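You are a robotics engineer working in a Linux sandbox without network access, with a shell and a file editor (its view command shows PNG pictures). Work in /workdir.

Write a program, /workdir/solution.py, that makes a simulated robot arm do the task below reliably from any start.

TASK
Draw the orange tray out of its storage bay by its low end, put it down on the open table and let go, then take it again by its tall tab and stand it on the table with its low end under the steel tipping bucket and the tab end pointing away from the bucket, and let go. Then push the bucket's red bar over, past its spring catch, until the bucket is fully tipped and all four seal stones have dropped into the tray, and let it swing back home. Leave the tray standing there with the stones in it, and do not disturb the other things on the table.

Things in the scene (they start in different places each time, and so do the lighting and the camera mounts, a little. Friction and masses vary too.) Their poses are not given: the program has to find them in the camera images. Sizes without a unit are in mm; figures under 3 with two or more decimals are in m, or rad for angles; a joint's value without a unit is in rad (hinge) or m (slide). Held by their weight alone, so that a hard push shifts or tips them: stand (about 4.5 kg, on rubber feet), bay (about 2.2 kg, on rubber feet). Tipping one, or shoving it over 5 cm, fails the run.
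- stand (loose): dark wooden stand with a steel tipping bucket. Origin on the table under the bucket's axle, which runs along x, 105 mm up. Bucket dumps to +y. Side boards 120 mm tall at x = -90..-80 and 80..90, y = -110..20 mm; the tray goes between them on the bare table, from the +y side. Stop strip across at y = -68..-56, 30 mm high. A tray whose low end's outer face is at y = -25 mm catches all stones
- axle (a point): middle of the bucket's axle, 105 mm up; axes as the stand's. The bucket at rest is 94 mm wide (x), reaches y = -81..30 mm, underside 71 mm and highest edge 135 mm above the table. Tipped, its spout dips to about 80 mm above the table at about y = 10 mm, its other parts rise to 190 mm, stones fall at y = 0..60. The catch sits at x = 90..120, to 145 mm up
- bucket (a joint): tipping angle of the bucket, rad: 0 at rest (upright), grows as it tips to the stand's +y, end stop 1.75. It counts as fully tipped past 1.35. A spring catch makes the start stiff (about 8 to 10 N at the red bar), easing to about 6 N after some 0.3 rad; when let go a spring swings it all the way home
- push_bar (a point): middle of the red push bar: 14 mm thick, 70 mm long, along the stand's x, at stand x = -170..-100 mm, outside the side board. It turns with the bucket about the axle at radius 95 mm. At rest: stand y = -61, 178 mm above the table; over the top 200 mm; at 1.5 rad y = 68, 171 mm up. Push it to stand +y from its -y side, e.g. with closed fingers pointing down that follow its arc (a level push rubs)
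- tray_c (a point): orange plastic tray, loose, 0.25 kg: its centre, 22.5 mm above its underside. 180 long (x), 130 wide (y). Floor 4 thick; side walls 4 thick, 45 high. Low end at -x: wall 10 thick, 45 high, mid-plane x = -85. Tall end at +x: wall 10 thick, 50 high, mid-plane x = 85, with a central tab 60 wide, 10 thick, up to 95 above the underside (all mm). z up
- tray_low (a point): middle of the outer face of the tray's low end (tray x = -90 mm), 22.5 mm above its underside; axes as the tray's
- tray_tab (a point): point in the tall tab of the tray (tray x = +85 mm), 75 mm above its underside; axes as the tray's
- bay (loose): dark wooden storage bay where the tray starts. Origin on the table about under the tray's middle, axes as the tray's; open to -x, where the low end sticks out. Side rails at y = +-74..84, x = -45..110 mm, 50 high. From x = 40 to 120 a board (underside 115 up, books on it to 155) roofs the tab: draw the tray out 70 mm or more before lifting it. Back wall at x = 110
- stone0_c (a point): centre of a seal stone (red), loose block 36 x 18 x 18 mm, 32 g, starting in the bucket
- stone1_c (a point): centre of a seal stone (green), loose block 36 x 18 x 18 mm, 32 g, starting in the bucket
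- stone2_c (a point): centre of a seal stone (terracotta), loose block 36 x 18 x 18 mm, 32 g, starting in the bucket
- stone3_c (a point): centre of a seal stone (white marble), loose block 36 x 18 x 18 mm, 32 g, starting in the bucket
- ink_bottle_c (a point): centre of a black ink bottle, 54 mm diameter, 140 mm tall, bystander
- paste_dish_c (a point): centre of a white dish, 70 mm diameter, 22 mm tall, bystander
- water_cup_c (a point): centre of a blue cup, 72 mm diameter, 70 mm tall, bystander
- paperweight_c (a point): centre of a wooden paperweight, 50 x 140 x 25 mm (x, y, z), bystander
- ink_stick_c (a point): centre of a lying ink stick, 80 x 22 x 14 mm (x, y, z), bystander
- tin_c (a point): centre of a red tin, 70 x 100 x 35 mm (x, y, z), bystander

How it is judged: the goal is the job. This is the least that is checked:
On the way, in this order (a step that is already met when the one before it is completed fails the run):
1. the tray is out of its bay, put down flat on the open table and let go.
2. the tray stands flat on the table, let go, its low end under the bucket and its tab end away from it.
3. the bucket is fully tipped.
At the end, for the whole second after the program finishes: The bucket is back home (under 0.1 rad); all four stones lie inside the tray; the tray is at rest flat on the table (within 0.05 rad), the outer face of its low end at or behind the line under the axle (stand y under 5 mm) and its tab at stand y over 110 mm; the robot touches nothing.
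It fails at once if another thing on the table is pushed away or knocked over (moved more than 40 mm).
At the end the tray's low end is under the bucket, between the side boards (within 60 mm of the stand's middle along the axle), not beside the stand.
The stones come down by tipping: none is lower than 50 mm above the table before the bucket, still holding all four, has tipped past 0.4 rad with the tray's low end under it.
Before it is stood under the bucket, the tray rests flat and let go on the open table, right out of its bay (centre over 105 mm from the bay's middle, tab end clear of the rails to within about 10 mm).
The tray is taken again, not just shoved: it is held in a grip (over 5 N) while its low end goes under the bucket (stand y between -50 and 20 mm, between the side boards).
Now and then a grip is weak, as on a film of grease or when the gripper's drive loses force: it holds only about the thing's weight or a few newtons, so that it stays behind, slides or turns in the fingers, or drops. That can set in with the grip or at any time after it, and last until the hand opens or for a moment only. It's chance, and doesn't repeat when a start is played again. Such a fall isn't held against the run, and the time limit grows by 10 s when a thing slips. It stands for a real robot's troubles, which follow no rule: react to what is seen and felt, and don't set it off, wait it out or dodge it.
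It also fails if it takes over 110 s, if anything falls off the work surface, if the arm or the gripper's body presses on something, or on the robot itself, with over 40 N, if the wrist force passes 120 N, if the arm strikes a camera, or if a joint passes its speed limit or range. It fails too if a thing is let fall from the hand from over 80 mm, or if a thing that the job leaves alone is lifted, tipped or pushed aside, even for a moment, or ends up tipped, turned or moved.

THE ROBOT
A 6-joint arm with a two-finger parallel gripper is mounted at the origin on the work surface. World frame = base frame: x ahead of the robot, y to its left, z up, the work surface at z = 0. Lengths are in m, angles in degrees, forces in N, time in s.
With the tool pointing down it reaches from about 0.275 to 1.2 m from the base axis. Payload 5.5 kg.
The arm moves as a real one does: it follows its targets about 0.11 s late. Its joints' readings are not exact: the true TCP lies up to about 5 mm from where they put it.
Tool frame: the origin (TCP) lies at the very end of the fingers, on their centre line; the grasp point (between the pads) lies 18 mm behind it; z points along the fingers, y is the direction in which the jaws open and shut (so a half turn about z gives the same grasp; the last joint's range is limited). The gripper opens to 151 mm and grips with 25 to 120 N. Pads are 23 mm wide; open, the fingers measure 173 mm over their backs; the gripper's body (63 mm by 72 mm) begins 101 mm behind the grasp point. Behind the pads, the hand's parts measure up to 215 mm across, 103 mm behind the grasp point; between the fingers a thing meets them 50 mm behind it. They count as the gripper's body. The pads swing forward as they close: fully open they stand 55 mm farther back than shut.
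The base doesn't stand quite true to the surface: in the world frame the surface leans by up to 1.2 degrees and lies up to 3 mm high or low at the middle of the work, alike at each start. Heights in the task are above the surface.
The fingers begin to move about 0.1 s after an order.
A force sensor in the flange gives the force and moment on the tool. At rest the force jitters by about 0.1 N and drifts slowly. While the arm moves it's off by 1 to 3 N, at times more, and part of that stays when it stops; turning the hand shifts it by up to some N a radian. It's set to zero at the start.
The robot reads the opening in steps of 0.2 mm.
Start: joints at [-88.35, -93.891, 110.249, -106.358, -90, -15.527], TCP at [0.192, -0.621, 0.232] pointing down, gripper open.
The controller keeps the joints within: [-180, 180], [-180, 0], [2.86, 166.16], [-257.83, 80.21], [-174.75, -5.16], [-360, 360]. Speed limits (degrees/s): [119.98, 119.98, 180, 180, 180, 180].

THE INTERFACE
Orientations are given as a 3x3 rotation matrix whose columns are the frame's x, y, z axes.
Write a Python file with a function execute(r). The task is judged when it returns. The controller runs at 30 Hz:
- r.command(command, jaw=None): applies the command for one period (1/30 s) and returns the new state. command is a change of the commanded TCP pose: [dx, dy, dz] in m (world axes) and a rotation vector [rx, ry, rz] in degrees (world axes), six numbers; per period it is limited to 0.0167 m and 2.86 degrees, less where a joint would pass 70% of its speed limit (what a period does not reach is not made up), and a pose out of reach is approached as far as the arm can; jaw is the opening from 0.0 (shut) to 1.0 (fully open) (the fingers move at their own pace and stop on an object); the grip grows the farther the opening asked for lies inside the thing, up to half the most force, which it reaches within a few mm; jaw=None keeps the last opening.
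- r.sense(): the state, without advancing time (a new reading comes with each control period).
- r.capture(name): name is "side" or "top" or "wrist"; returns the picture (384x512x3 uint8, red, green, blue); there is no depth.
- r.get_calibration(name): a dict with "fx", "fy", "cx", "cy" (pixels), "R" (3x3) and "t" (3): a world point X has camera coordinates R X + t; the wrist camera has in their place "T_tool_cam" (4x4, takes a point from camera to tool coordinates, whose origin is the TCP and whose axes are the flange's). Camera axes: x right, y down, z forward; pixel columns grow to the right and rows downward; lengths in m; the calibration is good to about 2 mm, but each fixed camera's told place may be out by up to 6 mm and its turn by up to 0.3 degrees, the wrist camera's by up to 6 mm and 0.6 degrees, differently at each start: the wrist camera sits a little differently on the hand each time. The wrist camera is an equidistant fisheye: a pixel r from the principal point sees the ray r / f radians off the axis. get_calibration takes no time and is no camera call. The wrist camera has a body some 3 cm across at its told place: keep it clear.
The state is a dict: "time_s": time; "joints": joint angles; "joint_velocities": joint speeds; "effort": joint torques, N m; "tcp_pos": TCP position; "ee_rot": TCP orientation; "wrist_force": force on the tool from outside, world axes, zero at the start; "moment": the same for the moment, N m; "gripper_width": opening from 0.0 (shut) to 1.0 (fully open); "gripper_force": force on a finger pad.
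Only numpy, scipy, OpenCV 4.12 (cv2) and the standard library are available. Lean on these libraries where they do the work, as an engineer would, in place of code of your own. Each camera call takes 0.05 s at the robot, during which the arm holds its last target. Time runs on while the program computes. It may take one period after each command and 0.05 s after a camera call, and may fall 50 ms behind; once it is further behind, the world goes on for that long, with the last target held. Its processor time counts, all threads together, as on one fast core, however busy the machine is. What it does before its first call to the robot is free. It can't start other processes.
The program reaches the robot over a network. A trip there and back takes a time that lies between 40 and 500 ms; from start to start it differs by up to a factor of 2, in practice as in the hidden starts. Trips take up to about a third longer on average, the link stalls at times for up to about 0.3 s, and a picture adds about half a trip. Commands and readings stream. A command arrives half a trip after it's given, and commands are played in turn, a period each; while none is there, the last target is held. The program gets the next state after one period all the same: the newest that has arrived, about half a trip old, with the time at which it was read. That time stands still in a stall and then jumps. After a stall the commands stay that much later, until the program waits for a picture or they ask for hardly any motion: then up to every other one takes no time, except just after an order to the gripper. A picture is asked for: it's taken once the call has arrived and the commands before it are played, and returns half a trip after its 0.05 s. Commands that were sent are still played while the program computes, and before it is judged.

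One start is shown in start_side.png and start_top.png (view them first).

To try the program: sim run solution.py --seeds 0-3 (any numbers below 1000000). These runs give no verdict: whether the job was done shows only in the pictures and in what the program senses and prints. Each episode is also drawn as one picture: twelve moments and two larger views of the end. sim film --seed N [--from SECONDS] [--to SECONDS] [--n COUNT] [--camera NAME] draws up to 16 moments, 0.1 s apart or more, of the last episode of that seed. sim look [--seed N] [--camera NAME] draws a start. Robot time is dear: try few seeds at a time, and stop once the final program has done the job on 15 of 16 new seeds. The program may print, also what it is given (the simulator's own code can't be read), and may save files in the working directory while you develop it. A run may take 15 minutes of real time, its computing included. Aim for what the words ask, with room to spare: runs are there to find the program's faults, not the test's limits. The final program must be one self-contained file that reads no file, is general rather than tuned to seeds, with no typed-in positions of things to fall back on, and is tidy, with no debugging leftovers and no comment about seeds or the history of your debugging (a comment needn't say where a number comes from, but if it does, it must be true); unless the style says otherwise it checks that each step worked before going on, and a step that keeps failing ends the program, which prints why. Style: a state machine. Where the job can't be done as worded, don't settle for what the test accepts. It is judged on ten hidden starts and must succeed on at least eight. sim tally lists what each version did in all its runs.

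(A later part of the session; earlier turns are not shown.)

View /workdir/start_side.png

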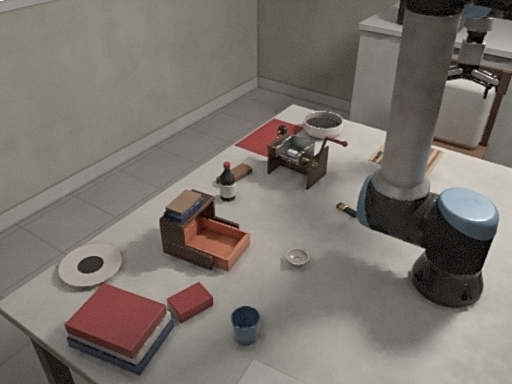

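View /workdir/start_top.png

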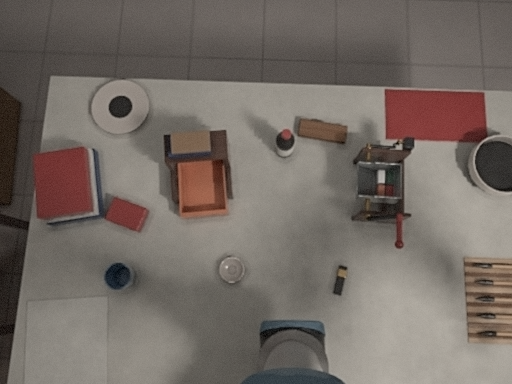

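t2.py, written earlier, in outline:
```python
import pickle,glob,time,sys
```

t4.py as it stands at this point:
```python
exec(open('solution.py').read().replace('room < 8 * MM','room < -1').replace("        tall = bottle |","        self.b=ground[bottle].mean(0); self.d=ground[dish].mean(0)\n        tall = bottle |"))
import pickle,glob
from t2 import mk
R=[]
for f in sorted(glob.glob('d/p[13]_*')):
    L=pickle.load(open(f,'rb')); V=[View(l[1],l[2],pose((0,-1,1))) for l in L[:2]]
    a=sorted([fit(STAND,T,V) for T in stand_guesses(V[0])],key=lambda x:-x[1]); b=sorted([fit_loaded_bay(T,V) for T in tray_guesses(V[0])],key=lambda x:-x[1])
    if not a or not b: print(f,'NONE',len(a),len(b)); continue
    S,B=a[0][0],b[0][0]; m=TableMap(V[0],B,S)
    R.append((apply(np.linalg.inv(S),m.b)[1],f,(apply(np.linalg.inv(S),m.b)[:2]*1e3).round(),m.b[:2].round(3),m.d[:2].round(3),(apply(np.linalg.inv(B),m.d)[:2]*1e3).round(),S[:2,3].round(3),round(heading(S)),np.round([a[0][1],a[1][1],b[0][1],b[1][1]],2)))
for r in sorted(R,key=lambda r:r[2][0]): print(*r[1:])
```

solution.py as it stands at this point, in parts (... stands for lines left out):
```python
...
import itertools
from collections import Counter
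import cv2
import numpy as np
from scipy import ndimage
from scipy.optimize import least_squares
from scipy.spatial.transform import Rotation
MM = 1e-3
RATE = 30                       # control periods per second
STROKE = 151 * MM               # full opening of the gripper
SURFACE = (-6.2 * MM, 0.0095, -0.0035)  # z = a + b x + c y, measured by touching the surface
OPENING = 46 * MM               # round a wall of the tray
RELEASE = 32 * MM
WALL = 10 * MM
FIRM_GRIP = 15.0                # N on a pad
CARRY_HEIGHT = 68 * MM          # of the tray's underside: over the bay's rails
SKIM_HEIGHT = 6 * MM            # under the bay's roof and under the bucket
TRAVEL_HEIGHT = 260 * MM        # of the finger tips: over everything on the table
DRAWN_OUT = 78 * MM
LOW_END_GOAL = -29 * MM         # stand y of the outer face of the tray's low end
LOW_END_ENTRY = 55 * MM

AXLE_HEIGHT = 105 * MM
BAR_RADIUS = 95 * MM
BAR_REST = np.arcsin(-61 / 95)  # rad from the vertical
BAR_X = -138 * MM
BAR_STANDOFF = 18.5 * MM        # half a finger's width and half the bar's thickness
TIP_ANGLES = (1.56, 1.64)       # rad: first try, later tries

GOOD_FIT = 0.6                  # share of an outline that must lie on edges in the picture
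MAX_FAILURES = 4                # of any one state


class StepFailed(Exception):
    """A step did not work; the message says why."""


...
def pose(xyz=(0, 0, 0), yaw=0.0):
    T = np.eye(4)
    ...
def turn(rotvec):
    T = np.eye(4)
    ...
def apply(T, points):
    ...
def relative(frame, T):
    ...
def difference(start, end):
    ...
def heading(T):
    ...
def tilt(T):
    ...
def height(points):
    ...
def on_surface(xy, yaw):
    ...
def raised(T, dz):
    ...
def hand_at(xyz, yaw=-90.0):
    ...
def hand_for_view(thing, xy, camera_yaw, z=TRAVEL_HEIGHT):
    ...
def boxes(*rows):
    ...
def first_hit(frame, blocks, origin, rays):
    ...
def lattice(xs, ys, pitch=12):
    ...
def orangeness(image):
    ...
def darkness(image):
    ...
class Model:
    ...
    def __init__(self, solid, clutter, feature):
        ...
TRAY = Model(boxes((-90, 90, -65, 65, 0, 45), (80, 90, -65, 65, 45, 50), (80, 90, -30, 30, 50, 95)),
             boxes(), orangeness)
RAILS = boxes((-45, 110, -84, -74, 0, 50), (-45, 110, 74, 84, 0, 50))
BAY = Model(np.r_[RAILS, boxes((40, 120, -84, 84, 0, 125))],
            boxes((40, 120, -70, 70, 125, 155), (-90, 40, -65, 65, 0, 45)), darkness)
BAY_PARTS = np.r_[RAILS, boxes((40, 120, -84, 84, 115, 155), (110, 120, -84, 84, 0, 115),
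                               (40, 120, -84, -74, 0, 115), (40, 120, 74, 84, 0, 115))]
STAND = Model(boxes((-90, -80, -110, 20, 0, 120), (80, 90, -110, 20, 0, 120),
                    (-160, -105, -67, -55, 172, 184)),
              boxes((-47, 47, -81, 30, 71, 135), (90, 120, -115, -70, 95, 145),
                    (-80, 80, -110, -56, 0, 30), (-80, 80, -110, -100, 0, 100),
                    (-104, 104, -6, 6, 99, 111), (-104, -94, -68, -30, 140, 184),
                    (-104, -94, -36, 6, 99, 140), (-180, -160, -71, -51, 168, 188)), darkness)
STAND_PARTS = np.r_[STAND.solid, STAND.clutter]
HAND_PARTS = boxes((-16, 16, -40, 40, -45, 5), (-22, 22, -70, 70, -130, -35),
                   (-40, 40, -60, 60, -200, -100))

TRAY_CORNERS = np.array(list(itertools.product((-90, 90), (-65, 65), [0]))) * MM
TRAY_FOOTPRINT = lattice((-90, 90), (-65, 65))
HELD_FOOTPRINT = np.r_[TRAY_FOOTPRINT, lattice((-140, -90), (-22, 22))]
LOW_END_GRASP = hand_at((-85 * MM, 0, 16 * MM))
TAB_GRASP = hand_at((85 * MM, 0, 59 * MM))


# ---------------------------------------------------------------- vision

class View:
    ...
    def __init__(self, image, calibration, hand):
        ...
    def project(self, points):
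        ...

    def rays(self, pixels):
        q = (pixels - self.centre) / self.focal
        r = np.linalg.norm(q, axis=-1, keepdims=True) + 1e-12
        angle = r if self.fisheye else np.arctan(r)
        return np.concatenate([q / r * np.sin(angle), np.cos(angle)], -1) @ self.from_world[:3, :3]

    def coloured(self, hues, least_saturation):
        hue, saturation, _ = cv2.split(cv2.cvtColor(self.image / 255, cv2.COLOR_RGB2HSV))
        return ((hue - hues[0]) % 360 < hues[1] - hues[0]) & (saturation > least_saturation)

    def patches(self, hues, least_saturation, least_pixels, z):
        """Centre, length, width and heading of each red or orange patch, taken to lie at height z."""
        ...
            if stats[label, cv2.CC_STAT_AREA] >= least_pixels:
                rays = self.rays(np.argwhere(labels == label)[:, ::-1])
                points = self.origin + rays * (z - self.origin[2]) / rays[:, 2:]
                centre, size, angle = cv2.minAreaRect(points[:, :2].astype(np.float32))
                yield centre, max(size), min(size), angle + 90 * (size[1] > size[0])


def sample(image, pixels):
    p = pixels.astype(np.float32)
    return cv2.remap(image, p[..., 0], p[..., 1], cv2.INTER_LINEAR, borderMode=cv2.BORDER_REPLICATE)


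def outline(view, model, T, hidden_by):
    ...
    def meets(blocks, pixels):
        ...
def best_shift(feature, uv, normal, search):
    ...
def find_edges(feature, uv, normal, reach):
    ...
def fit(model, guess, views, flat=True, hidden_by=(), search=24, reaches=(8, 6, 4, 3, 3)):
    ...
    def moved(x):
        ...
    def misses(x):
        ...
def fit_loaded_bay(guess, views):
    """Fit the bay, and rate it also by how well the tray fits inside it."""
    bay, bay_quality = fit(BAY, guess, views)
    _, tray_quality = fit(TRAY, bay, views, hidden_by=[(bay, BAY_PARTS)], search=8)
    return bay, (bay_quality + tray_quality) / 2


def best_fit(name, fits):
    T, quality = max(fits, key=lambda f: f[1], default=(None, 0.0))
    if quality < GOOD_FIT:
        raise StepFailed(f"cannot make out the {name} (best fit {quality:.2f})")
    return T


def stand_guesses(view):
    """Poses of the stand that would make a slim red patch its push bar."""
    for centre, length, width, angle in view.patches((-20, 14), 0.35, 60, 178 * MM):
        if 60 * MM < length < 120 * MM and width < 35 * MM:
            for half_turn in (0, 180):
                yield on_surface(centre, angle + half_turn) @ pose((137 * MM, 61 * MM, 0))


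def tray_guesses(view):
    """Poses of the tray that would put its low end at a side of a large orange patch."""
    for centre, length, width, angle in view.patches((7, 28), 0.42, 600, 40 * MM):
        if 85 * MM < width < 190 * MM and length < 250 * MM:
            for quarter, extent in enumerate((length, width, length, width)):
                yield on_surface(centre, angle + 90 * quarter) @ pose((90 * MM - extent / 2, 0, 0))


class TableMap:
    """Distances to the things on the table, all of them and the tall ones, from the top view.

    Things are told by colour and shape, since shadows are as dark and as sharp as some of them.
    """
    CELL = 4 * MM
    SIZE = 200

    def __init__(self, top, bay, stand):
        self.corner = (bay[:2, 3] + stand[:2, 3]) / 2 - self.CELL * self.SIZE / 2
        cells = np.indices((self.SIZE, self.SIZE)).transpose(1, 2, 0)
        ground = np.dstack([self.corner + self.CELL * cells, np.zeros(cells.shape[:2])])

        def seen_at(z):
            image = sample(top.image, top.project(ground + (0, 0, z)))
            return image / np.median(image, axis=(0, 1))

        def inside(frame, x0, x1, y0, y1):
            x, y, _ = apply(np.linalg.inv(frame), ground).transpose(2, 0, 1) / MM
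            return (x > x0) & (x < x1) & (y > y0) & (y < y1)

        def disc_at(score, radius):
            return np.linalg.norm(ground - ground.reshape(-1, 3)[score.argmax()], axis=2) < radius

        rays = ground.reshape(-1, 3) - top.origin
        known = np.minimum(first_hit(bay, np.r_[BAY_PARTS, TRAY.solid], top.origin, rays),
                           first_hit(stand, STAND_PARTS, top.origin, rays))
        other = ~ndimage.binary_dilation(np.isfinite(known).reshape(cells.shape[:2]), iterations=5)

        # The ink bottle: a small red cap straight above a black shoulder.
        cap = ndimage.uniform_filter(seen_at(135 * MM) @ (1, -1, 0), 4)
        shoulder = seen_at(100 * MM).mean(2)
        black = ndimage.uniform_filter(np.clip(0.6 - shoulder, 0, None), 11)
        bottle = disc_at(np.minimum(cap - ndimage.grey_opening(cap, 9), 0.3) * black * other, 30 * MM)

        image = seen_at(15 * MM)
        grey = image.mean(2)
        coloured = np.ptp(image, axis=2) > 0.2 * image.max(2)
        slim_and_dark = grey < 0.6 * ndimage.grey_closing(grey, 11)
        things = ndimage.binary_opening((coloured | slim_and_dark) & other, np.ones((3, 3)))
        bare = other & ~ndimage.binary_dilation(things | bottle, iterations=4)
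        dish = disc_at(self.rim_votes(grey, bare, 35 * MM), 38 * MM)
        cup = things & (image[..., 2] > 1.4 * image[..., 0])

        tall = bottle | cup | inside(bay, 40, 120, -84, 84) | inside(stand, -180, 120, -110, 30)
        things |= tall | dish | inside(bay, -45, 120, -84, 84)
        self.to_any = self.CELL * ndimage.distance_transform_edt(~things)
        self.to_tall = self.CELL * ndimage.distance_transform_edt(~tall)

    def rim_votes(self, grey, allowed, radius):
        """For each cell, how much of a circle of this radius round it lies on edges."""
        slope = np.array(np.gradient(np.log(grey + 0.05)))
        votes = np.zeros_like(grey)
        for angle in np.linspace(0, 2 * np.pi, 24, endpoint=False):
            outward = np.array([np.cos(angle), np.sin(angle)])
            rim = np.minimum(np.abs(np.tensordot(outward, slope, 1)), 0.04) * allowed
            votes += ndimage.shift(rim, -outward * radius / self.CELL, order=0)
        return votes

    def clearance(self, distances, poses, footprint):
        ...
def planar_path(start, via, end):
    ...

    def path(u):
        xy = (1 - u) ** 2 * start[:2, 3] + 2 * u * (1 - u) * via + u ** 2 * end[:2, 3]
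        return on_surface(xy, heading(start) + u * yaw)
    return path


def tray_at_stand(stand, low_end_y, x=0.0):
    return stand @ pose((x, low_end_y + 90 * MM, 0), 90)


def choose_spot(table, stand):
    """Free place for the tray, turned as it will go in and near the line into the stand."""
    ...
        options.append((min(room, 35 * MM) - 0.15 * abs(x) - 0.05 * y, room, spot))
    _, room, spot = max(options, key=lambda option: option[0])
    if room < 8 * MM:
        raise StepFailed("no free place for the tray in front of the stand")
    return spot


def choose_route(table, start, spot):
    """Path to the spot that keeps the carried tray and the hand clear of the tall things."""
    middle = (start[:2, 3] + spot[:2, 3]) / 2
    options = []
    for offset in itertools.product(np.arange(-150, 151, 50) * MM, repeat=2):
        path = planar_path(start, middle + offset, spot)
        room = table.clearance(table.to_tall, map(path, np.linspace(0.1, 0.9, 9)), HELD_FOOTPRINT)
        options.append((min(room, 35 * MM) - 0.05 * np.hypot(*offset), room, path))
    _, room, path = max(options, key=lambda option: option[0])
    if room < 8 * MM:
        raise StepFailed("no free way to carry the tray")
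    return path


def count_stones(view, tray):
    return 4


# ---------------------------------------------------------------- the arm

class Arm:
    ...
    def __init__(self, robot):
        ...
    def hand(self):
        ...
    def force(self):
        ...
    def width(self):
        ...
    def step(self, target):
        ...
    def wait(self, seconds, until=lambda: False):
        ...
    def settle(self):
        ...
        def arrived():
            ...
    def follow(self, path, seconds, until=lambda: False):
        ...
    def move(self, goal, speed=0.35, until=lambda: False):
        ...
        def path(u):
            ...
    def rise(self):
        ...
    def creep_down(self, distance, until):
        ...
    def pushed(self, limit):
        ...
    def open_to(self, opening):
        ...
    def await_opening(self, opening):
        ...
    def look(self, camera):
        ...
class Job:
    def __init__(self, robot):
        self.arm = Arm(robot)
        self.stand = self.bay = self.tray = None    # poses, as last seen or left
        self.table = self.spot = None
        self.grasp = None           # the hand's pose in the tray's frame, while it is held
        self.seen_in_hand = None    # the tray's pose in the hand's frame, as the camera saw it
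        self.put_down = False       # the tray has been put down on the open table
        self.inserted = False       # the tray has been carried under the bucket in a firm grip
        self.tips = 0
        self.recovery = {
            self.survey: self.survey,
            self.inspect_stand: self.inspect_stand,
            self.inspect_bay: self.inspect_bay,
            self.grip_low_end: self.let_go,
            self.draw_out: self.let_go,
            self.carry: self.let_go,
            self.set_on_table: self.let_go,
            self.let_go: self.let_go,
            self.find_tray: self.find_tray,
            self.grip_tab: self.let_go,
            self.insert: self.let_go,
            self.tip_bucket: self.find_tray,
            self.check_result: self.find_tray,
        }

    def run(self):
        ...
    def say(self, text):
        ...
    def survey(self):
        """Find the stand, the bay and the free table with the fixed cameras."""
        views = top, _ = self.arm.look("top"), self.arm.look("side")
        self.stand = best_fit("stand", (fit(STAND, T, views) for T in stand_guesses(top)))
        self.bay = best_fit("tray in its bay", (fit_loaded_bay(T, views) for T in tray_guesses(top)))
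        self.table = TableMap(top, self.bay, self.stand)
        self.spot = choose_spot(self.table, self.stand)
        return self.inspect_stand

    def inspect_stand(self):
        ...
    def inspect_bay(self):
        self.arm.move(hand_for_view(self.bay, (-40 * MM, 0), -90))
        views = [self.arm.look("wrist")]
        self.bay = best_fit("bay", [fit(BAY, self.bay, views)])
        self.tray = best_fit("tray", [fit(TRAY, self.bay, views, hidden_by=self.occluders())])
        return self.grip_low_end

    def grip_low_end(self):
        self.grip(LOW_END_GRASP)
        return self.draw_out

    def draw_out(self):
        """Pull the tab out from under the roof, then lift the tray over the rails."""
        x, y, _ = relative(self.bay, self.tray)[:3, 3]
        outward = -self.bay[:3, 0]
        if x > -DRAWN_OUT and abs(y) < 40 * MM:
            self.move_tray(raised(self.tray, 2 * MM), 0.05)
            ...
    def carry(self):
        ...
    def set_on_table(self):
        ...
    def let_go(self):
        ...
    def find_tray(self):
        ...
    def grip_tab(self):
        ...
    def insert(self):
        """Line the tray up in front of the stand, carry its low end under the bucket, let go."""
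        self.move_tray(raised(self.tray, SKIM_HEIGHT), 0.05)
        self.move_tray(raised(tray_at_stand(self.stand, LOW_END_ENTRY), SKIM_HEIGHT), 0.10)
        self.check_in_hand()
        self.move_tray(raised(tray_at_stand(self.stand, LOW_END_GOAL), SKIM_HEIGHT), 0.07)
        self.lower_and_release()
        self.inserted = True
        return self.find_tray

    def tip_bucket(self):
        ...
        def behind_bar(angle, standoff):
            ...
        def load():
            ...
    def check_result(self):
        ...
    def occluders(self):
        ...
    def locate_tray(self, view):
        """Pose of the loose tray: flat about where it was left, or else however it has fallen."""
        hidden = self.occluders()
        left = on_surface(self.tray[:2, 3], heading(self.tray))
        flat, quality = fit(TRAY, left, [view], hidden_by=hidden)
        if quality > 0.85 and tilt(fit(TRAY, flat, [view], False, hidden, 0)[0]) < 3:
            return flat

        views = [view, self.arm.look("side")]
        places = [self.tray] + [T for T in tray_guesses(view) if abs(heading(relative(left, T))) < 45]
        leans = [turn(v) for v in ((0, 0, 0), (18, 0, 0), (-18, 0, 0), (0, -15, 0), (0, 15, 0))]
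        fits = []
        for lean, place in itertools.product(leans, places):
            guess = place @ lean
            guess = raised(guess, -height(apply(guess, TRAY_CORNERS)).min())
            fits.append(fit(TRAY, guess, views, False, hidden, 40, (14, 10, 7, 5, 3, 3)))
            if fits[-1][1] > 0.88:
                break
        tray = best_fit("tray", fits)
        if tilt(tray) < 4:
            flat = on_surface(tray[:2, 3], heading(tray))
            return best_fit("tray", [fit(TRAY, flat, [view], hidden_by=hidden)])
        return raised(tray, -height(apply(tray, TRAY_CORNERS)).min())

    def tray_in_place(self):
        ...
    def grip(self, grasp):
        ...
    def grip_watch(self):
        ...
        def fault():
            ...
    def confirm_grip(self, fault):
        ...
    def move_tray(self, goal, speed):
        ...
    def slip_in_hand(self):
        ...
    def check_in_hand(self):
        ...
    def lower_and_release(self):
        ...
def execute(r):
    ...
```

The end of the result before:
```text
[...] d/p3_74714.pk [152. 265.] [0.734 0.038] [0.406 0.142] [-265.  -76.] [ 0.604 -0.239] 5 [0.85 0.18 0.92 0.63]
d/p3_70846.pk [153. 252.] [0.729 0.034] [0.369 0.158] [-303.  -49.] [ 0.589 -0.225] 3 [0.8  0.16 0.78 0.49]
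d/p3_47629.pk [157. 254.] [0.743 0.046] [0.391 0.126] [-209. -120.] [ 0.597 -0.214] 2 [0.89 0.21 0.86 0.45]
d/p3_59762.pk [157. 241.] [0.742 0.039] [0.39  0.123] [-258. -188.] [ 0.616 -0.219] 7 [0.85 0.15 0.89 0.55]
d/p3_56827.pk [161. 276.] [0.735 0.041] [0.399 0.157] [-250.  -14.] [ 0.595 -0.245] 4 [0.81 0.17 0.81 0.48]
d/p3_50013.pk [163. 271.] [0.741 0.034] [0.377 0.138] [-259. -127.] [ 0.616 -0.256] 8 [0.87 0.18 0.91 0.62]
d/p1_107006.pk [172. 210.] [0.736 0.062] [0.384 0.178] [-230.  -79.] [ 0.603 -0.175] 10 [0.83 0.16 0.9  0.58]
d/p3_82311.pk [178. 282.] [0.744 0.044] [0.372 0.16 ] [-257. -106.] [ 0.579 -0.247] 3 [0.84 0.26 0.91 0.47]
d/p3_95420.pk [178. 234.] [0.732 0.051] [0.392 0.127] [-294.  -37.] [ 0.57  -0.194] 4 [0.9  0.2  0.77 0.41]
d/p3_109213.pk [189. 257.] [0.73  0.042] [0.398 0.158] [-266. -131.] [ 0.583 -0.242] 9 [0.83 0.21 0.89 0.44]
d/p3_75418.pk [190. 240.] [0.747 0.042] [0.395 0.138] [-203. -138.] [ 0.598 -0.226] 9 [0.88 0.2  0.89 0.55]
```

```bash
cd /workdir; cat > t5.py <<'E'
from t2 import *
O=[]
for n in ('165876','79670','116662'):
    L=pickle.load(open(f'd/p3_{n}.pk','rb')); v=mk(L[0])
    m=(v.coloured((7,28),.42)&(v.features[orangeness]>.15)).astype(np.uint8)*255
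    O.append(np.hstack([L[0][1][...,::-1],L[1][1][...,::-1],np.dstack([m]*3)]))
cv2.imwrite('m.png',np.vstack(O))
for f in sorted(glob.glob('d/p[13]_*')):
    L=pickle.load(open(f,'rb')); v=mk(L[0]); hsv=cv2.cvtColor(v.image/255,cv2.COLOR_RGB2HSV)
    m=v.coloured((0,35),.2)&(v.features[orangeness]>.15); m[:140]=0;m[230:]=0;m[:,:165]=0;m[:,240:]=0
    m=cv2.erode(m.astype(np.uint8),np.ones((5,5)))>0
    print(f[5:-3],np.percentile(hsv[m][:,0],[5,50,95]).round(),np.percentile(hsv[m][:,1],[5,50,95]).round(2),end=' | ')
E
python3 t5.py
```

View /workdir/m.png

```text
107006 [16. 18. 27.] [0.34 0.51 0.64] | 127308 [16. 18. 19.] [0.42 0.52 0.68] | 82857 [17. 19. 20.] [0.41 0.52 0.66] | 102798 [15. 18. 28.] [0.34 0.52 0.67] | 106192 [14. 15. 30.] [0.34 0.49 0.61] | 106231 [13. 15. 29.] [0.35 0.51 0.73] | 109213 [16. 17. 18.] [0.39 0.48 0.61] | 112533 [17. 19. 29.] [0.34 0.51 0.66] | 116662 [16. 18. 27.] [0.33 0.49 0.65] | 117338 [17. 19. 28.] [0.35 0.51 0.61] | 124676 [14. 15. 27.] [0.35 0.55 0.63] | 129240 [14. 15. 25.] [0.31 0.46 0.5 ] | 130470 [14. 16. 31.] [0.34 0.52 0.69] | 142803 [15. 17. 28.] [0.32 0.47 0.51] | 165876 [16. 17. 28.] [0.28 0.39 0.43] | 31653 [16. 17. 19.] [0.42 0.5  0.59] | 31704 [14. 15. 16.] [0.42 0.51 0.61] | 35969 [15. 16. 17.] [0.43 0.53 0.62] | 38291 [14. 15. 16.] [0.41 0.53 0.59] | 39938 [15. 17. 18.] [0.41 0.51 0.66] | 44261 [14. 16. 31.] [0.33 0.51 0.66] | 47629 [14. 16. 28.] [0.3  0.47 0.51] | 50013 [19. 20. 21.] [0.36 0.52 0.66] | 50300 [14. 16. 17.] [0.36 0.5  0.54] | 52048 [17. 19. 30.] [0.32 0.47 0.51] | 56178 [18. 19. 20.] [0.42 0.51 0.62] | 56827 [17. 18. 20.] [0.43 0.51 0.59] | 57676 [14. 16. 17.] [0.45 0.56 0.63] | 59603 [12. 16. 17.] [0.44 0.53 0.77] | 59762 [14. 16. 16.] [0.39 0.53 0.64] | 63117 [14. 15. 16.] [0.43 0.53 0.66] | 70107 [12. 14. 15.] [0.4  0.47 0.51] | 70846 [14. 16. 17.] [0.37 0.48 0.53] | 73557 [13. 14. 15.] [0.38 0.44 0.48] | 74714 [17. 19. 19.] [0.4  0.5  0.53] | 75418 [13. 15. 15.] [0.39 0.47 0.51] | 77659 [15.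 17. 18.] [0.42 0.51 0.62] | 79670 [15. 16. 17.] [0.35 0.43 0.49] | 80061 [16. 17. 19.] [0.41 0.52 0.6 ] | 82125 [14. 16. 28.] [0.33 0.49 0.55] | 82311 [15. 17. 18.] [0.42 0.51 0.62] | 83470 [16. 17. 30.] [0.34 0.52 0.61] | 84602 [16. 18. 20.] [0.41 0.5  0.54] | 85237 [13. 15. 29.] [0.31 0.47 0.5 ] | 86730 [13. 15. 16.] [0.43 0.55 0.68] | 88245 [15. 18. 19.] [0.39 0.47 0.51] | 89138 [12. 15. 15.] [0.38 0.48 0.51] | 92530 [15. 17. 25.] [0.34 0.48 0.57] | 94580 [17. 19. 19.] [0.43 0.51 0.65] | 95420 [15. 16. 17.] [0.39 0.47 0.5 ] |
```

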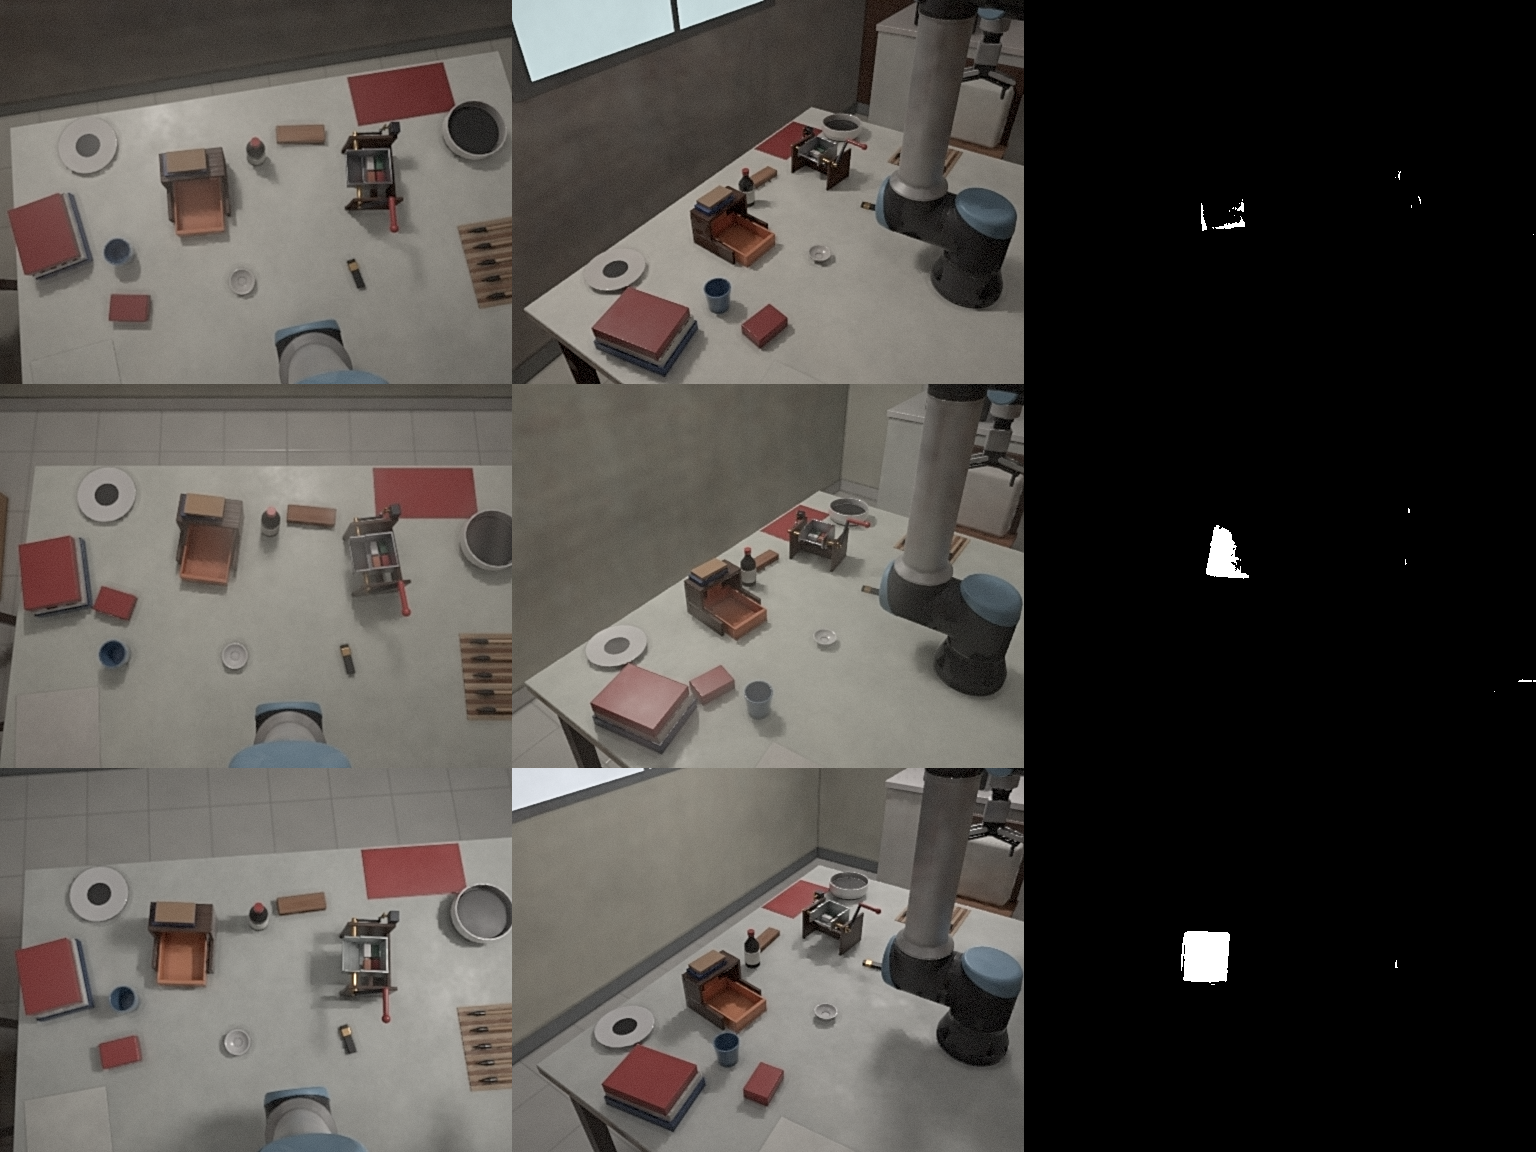

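```bash
cd /workdir; python3 - <<'E'
s=open('solution.py').read()
def rep(a,b,n=1):
    global s
    assert s.count(a)>=1,a
    s=s.replace(a,b)
def between(a,b,new):
    global s
    i=s.index(a); j=s.index(b,i); s=s[:i]+new+s[j:]
between("    def coloured(self","def sample(",'''    def patches(self, hues, least_pixels, z):
        """Centre, length, width and heading of each red or orange patch, taken to lie at height z.

        Glare pales colours, so ever paler patches follow the vivid ones.
        """
        hue, saturation, _ = cv2.split(cv2.cvtColor(self.image / 255, cv2.COLOR_RGB2HSV))
        tinted = ((hue - hues[0]) % 360 < hues[1] - hues[0]) & (self.features[orangeness] > 0.15)
        for least_saturation in (0.40, 0.31, 0.22):
            mask = (tinted & (saturation > least_saturation)).astype(np.uint8)
            count, labels, stats, _ = cv2.connectedComponentsWithStats(mask)
            for label in range(1, count):
                if stats[label, cv2.CC_STAT_AREA] >= least_pixels:
                    rays = self.rays(np.argwhere(labels == label)[:, ::-1])
                    points = self.origin + rays * (z - self.origin[2]) / rays[:, 2:]
                    centre, size, angle = cv2.minAreaRect(points[:, :2].astype(np.float32))
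                    yield centre, max(size), min(size), angle + 90 * (size[1] > size[0])

    def correct(self, shift):
        """Move the camera's told place, and with it all that it sees."""
        self.from_world = self.from_world @ pose(-shift)
        self.origin = self.origin + shift


''')
rep("(-20, 14), 0.35, 60,","(-20, 14), 60,"); rep("(7, 28), 0.42, 600","(7, 25), 600")
between("def best_fit(","def stand_guesses",'''def best_fit(name, fits):
    """The best of a series of fits, or the first that leaves no doubt."""
    best, best_quality = None, 0.0
    for T, quality in fits:
        if quality > best_quality:
            best, best_quality = T, quality
        if quality > SURE_FIT:
            break
    if best_quality < GOOD_FIT:
        raise StepFailed(f"cannot make out the {name} (best fit {best_quality:.2f})")
    return best


''')
rep("GOOD_FIT = 0.6                  # share of an outline that must lie on edges in the picture\n","GOOD_FIT = 0.55                 # share of an outline that must lie on edges in the picture\nSURE_FIT = 0.85\n")
rep("def __init__(self, top, bay, stand):","def __init__(self, top, side, bay, stand):")
rep("from the top view.\n","seen from above.\n")
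rep('''        def seen_at(z):
            image = sample(top.image, top.project(ground + (0, 0, z)))''','''        def seen_at(view, z):
            image = sample(view.image, view.project(ground + (0, 0, z)))''')
between("        # The ink bottle:","        grey = image.mean(2)",'''        def small_and_red(view):
            red = ndimage.uniform_filter(seen_at(view, 135 * MM) @ (1, -1, 0), 4)
            return np.minimum(red - ndimage.grey_opening(red, 10), 0.3)

        # The ink bottle: a red cap, in both views, straight above a dark shoulder.
        cap = small_and_red(top) * ndimage.maximum_filter(small_and_red(side), 7)
        shoulder = ndimage.uniform_filter(np.clip(0.9 - seen_at(top, 100 * MM).mean(2), 0, None), 11)
        apart = ~(inside(bay, -115, 145, -109, 109) | inside(stand, -205, 145, -135, 55))
        bottle = disc_at(cap * shoulder * apart, 29 * MM)

        image = seen_at(top, 15 * MM)
''')
between("        tall = bottle |","    def rim_votes",'''        tall = bottle | cup | inside(bay, 40, 120, -84, 84)
        things |= tall | dish | inside(bay, -45, 120, -84, 84)
        things |= inside(stand, -92, -80, -110, 20) | inside(stand, 80, 92, -110, 20)
        tall |= inside(stand, -180, 120, -110, 30)
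        self.to_any = self.CELL * ndimage.distance_transform_edt(~things)
        self.to_tall = self.CELL * ndimage.distance_transform_edt(~tall)

''')
between("def tray_at_stand","def choose_route",'''def tray_at_stand(stand, low_end_y, x=0.0, yaw=0.0):
    """The tray with the middle of its low end at a point of the stand, facing in."""
    return stand @ pose((x, low_end_y, 0), 90 + yaw) @ pose((90 * MM, 0, 0))


def roomiest(what, options):
    """From (choice, clearance, cost) options, a cheap choice with ample clearance."""
    choice, room, _ = max(options, key=lambda o: (o[1] > LEAST_ROOM, min(o[1], AMPLE_ROOM) - o[2]))
    if room <= LEAST_ROOM:
        raise StepFailed(f"found no free {what}")
    return choice


def choose_entry(table, stand):
    """Pose from which the tray goes in between the side boards; askew if a thing is in line."""
    options = []
    for y, yaw in itertools.product(np.array([32, 40, 50]) * MM, range(-20, 21, 5)):
        entry = tray_at_stand(stand, y, yaw=yaw)
        room = table.clearance(table.to_any, [entry], TAB_HELD_FOOTPRINT)
        options.append((entry, room, 0.5 * MM * abs(yaw) - 0.01 * y))
    return roomiest("way into the stand", options)


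def choose_spot(table, entry):
    """Place on the open table with room for the hand at both ends, and a clear way to the entry."""
    options = []
    for back, aside in itertools.product(np.arange(50, 111, 15) * MM, np.arange(-150, 151, 15) * MM):
        spot = entry @ pose((back, aside, 0))
        on_the_way = [entry @ pose((u * back, u * aside, 0)) for u in (0.4, 0.7, 1.0)]
        room = min(table.clearance(table.to_any, on_the_way, TAB_HELD_FOOTPRINT),
                   table.clearance(table.to_any, [spot], END_HELD_FOOTPRINT),
                   table.clearance(table.to_tall, [spot], END_HELD_FOOTPRINT))
        options.append((spot, room, 0.05 * np.hypot(back, aside)))
    return roomiest("place to put the tray down", options)


''')
between("        room = table.clearance(table.to_tall, map(path","def count_stones",'''        poses = map(path, np.linspace(0.1, 0.9, 9))
        room = table.clearance(table.to_tall, poses, END_HELD_FOOTPRINT)
        options.append((path, room, 0.05 * np.hypot(*offset)))
    return roomiest("way to carry the tray", options)


''')
rep("HELD_FOOTPRINT = np.r_[TRAY_FOOTPRINT, lattice((-140, -90), (-22, 22))]","END_HELD_FOOTPRINT = np.r_[TRAY_FOOTPRINT, lattice((-140, -90), (-22, 22))]\nTAB_HELD_FOOTPRINT = np.r_[TRAY_FOOTPRINT, lattice((90, 125), (-22, 22))]")
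rep("LOW_END_ENTRY = 55 * MM\n","LEAST_ROOM = 8 * MM             # planned clearance from other things\nAMPLE_ROOM = 35 * MM\n")
rep("        self.table = self.spot = None\n","        self.fixed_views = None\n        self.table = None\n        self.spot = None            # where the tray is to be put down\n        self.entry = None           # where it starts into the stand, in the stand's frame\n")
rep('''Find the stand, the bay and the free table with the fixed cameras."""
        views = top, _ =''','''Find the stand and the bay with the fixed cameras."""
        views = self.fixed_views = top, _ =''')
rep('''        self.table = TableMap(top, self.bay, self.stand)
        self.spot = choose_spot(self.table, self.stand)
''','')
rep('''hidden_by=self.occluders())])
        return self.grip_low_end
''','''hidden_by=self.occluders())])
        return self.plan

    def plan(self):
        """Map the table, in line with what the wrist camera saw, and find room for the tray."""
        top, side = self.fixed_views
        top.correct(self.stand[:3, 3] - fit(STAND, self.stand, [top])[0][:3, 3])
        self.table = TableMap(top, side, self.bay, self.stand)
        entry = choose_entry(self.table, self.stand)
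        self.entry = relative(self.stand, entry)
        self.spot = choose_spot(self.table, entry)
        return self.grip_low_end
''')
rep("            self.grip_low_end: self","            self.plan: self.survey,\n            self.grip_low_end: self")
rep("raised(tray_at_stand(self.stand, LOW_END_ENTRY), SKIM_HEIGHT)","raised(self.stand @ self.entry, SKIM_HEIGHT)")
between("        fits = []\n        for lean","        if tilt(tray) < 4",'''        guesses = (resting(place @ lean) for lean, place in itertools.product(leans, places[:3]))
        tray = best_fit("tray", (fit(TRAY, T, views, False, hidden, 40, (14, 10, 7, 5, 3, 3))
                                 for T in guesses))
''')
rep("        return raised(tray, -height(apply(tray, TRAY_CORNERS)).min())","        return resting(tray)")
rep("def tray_at_stand",'''def resting(tray):
    """The tray shifted up or down so that its lowest corner is on the surface."""
    return raised(tray, -height(apply(tray, TRAY_CORNERS)).min())


def tray_at_stand''')
open('solution.py','w').write(s)
E
cat > t2.py <<'E'
exec(open('solution.py').read().replace("        tall = bottle |","        self.b=ground[bottle].mean(0); self.d=ground[dish].mean(0)\n        tall = bottle |"))
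import pickle,glob,time,sys
def mk(l):
    T=pose(l[3]['tcp_pos']); T[:3,:3]=l[3]['ee_rot']; return View(l[1],l[2],T)
if __name__=='__main__':
  O=[]
  for f in sorted(glob.glob(sys.argv[1])):
    L=pickle.load(open(f,'rb')); L=L['pics'] if isinstance(L,dict) else L
    V=[mk(l) for l in L[:2]]; t=time.time()
    S=best_fit('s',(fit(STAND,T,V) for T in stand_guesses(V[0]))); B=best_fit('b',(fit_loaded_bay(T,V) for T in tray_guesses(V[0]))); t1=time.time()
    V[0].correct(S[:3,3]-fit(STAND,S,V[:1])[0][:3,3])
    m=TableMap(*V,B,S); e=choose_entry(m,S); sp=choose_spot(m,e); t2=time.time()
    p=choose_route(m,B@pose((-.098,0,0)),sp); c=lambda *a:round(1e3*m.clearance(*a))
    print(f[5:-3],round(heading(S)),round(heading(B)),m.b[:2].round(2),m.d[:2].round(2),'entry',round(heading(relative(S,e))-90),round(apply(relative(S,e),(-.09,0,0))[1]*1e3),c(m.to_any,[e],TAB_HELD_FOOTPRINT),'spot',(relative(S,sp)[:2,3]*1e3).round(),'sweep',c(m.to_any,[u*e+(1-u)*sp for u in np.linspace(0,1,9)],TAB_HELD_FOOTPRINT),'route',c(m.to_tall,map(p,np.linspace(0,1,20)),END_HELD_FOOTPRINT),round(t1-t,2),round(t2-t1,2))
    if np.abs(relative(S,sp)[0,3])<.075: continue
    cells=np.indices((m.SIZE,m.SIZE)).transpose(1,2,0); g=np.dstack([m.corner+m.CELL*cells,np.zeros(cells.shape[:2])])
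    im=sample(V[0].image,V[0].project(g))[...,::-1].copy(); im[m.to_any==0,1]+=70; im[m.to_tall==0,2]+=110
    im=cv2.resize(im.clip(0,255).astype(np.uint8),None,fx=2,fy=2)
    for T in [*map(p,np.linspace(0,1,4)),e]:
        c=(apply(T,TRAY_CORNERS[[0,1,3,2]])[:,:2]-m.corner)/m.CELL*2; cv2.polylines(im,[c[:,::-1].astype(np.int32)],True,(0,0,255) if T is e else (255,0,0))
    O.append(im[::-1,::-1])
  while len(O)%5: O.append(O[0]*0)
  cv2.imwrite('m.png',np.vstack([np.hstack(O[i:i+5]) for i in range(0,len(O),5)]))
E
rm m.png; python3 t2.py 'd/p[13]_*'
```

View /workdir/m.png

```text
107006 10 -6 [0.74 0.06] [0.38 0.17] entry 0 50 35 spot [-45. 205.] sweep 35 route 35 0.68 0.36
127308 -8 -6 [0.74 0.06] [0.38 0.12] entry 0 50 34 spot [-30. 205.] sweep 34 route 36 0.79 0.34
82857 -10 -1 [0.74 0.04] [0.41 0.15] entry 5 50 33 spot [-104.  212.] sweep 31 route 38 0.43 0.33
102798 6 5 [0.75 0.06] [0.43 0.12] entry 0 50 35 spot [  0. 205.] sweep 35 route 35 0.17 0.34
106192 -7 -6 [0.74 0.06] [0.39 0.17] entry 0 40 28 spot [-105.  210.] sweep 28 route 40 1.58 0.33
106231 -4 -8 [0.74 0.05] [0.37 0.14] entry 0 50 35 spot [-45. 205.] sweep 35 route 35 1.53 0.33
109213 9 -6 [0.73 0.04] [0.41 0.15] entry 0 50 35 spot [ -0. 205.] sweep 35 route 34 0.74 0.33
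112533 5 -3 [0.74 0.03] [0.42 0.12] entry 0 50 35 spot [  0. 205.] sweep 35 route 35 0.35 0.32
116662 -5 -6 [0.73 0.06] [0.39 0.15] entry 5 50 34 spot [-30. 218.] sweep 33 route 35 1.47 0.32
117338 7 3 [0.72 0.03] [0.4  0.16] entry 0 50 36 spot [-30. 205.] sweep 36 route 35 0.16 0.32
124676 0 7 [0.74 0.06] [0.4  0.15] entry 0 50 36 spot [-45. 205.] sweep 36 route 35 0.43 0.32
129240 4 3 [0.75 0.03] [0.36 0.17] entry 0 50 35 spot [-45. 205.] sweep 35 route 35 1.5 0.33
130470 -4 -9 [0.74 0.05] [0.42 0.11] entry 10 50 28 spot [-56. 197.] sweep 28 route 28 0.96 0.33
142803 -1 5 [0.74 0.03] [0.37 0.13] entry 0 50 36 spot [ -0. 205.] sweep 36 route 37 1.3 0.33
165876 -8 -3 [0.74 0.04] [0.38 0.13] entry 0 32 22 spot [-150.  202.] sweep 22 route 32 1.51 0.32
31653 -4 10 [0.73 0.04] [0.41 0.14] entry 10 50 27 spot [-59. 212.] sweep 27 route 41 0.43 0.32
31704 -3 -5 [0.73 0.03] [0.4  0.16] entry 5 50 32 spot [-28. 203.] sweep 32 route 34 1.51 0.32
35969 -4 10 [0.74 0.06] [0.37 0.13] entry 0 50 35 spot [ -0. 205.] sweep 35 route 35 0.44 0.32
38291 -11 3 [0.74 0.04] [0.4  0.14] entry 5 40 20 spot [-166.  211.] sweep 20 route 40 1.54 0.33
39938 5 -4 [0.74 0.05] [0.39 0.13] entry 0 50 35 spot [  0. 205.] sweep 35 route 35 0.64 0.33
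44261 -9 -11 [0.73 0.05] [0.42 0.17] entry 20 50 24 spot [-120.  203.] sweep 22 route 36 1.51 0.33
47629 2 -9 [0.75 0.04] [0.42 0.13] entry 0 50 34 spot [-60. 205.] sweep 30 route 35 0.35 0.32
50013 8 1 [0.74 0.03] [0.38 0.15] entry 0 50 34 spot [ -0. 205.] sweep 34 route 35 0.16 0.32
50300 -8 9 [0.74 0.04] [0.4  0.16] entry 5 50 30 spot [-119.  210.] sweep 26 route 39 0.43 0.32
52048 -3 -1 [0.74 0.05] [0.39 0.15] entry 0 50 35 spot [-30. 205.] sweep 35 route 35 0.52 0.32
56178 1 -8 [0.74 0.04] [0.42 0.14] entry 0 50 35 spot [-30. 205.] sweep 35 route 35 1.51 0.33
56827 4 8 [0.74 0.04] [0.4  0.15] entry 0 50 38 spot [  0. 205.] sweep 38 route 35 1.56 0.33
57676 -10 2 [0.73 0.05] [0.43 0.12] entry 0 50 34 spot [-60. 205.] sweep 34 route 36 1.53 0.33
59603 9 -4 [0.74 0.03] [0.36 0.14] entry 0 50 34 spot [ -0. 205.] sweep 34 route 35 1.58 0.34
59762 7 -9 [0.74 0.04] [0.39 0.12] entry 0 50 36 spot [  0. 205.] sweep 36 route 34 0.66 0.33
63117 -8 6 [0.75 0.02] [0.39 0.16] entry 10 50 28 spot [-74. 210.] sweep 28 route 33 1.58 0.33
70107 -3 -2 [0.73 0.05] [0.37 0.15] entry 0 50 36 spot [  0. 205.] sweep 36 route 35 0.16 0.33
70846 3 9 [0.73 0.03] [0.37 0.15] entry 0 50 35 spot [ -0. 205.] sweep 35 route 35 1.53 0.34
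73557 -10 9 [0.74 0.05] [0.37 0.18] entry 0 32 23 spot [-150.  202.] sweep 23 route 33 1.52 0.34
74714 5 9 [0.74 0.03] [0.41 0.15] entry 0 50 34 spot [  0. 205.] sweep 34 route 35 0.17 0.34
75418 9 -8 [0.75 0.04] [0.38 0.13] entry 0 50 35 spot [  0. 205.] sweep 35 route 35 0.38 0.34
77659 -5 -1 [0.74 0.04] [0.39 0.16] entry 0 50 34 spot [-75. 205.] sweep 34 route 35 0.42 0.33
79670 6 -7 [0.74 0.04] [0.37 0.14] entry 0 50 35 spot [-60. 205.] sweep 35 route 35 1.56 0.34
80061 -11 3 [0.74 0.04] [0.42 0.15] entry 0 40 23 spot [-105.  210.] sweep 22 route 40 0.46 0.34
82125 -9 -7 [0.73 0.03] [0.5  0.38] entry 0 32 16 spot [-150.  217.] sweep 11 route 48 1.0 0.34
82311 3 -4 [0.74 0.04] [0.38 0.15] entry 0 50 35 spot [  0. 205.] sweep 35 route 35 0.68 0.35
83470 2 -4 [0.73 0.04] [0.39 0.15] entry 0 50 34 spot [-45. 205.] sweep 34 route 35 0.67 0.34
84602 3 7 [0.73 0.05] [0.37 0.15] entry 0 50 36 spot [  0. 205.] sweep 36 route 35 1.59 0.34
85237 -9 9 [0.75 0.05] [0.39 0.17] entry 10 50 29 spot [-121.  217.] sweep 29 route 45 0.47 0.34
86730 -4 0 [0.74 0.04] [0.42 0.12] entry 0 50 36 spot [-45. 205.] sweep 35 route 35 0.46 0.34
88245 -5 0 [0.74 0.06] [0.42 0.12] entry 10 50 26 spot [-86. 192.] sweep 21 route 22 0.23 0.34
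89138 -3 -7 [0.74 0.06] [0.39 0.16] entry 0 50 36 spot [-45. 205.] sweep 36 route 36 0.65 0.34
92530 1 -6 [0.72 0.06] [0.38 0.15] entry 0 50 35 spot [  0. 205.] sweep 35 route 36 0.65 0.33
94580 -3 -5 [0.74 0.06] [0.38 0.14] entry 0 50 36 spot [-75. 205.] sweep 36 route 35 0.42 0.34
95420 4 9 [0.73 0.05] [0.39 0.14] entry 0 50 35 spot [  0. 205.] sweep 35 route 35 1.3 0.33
```

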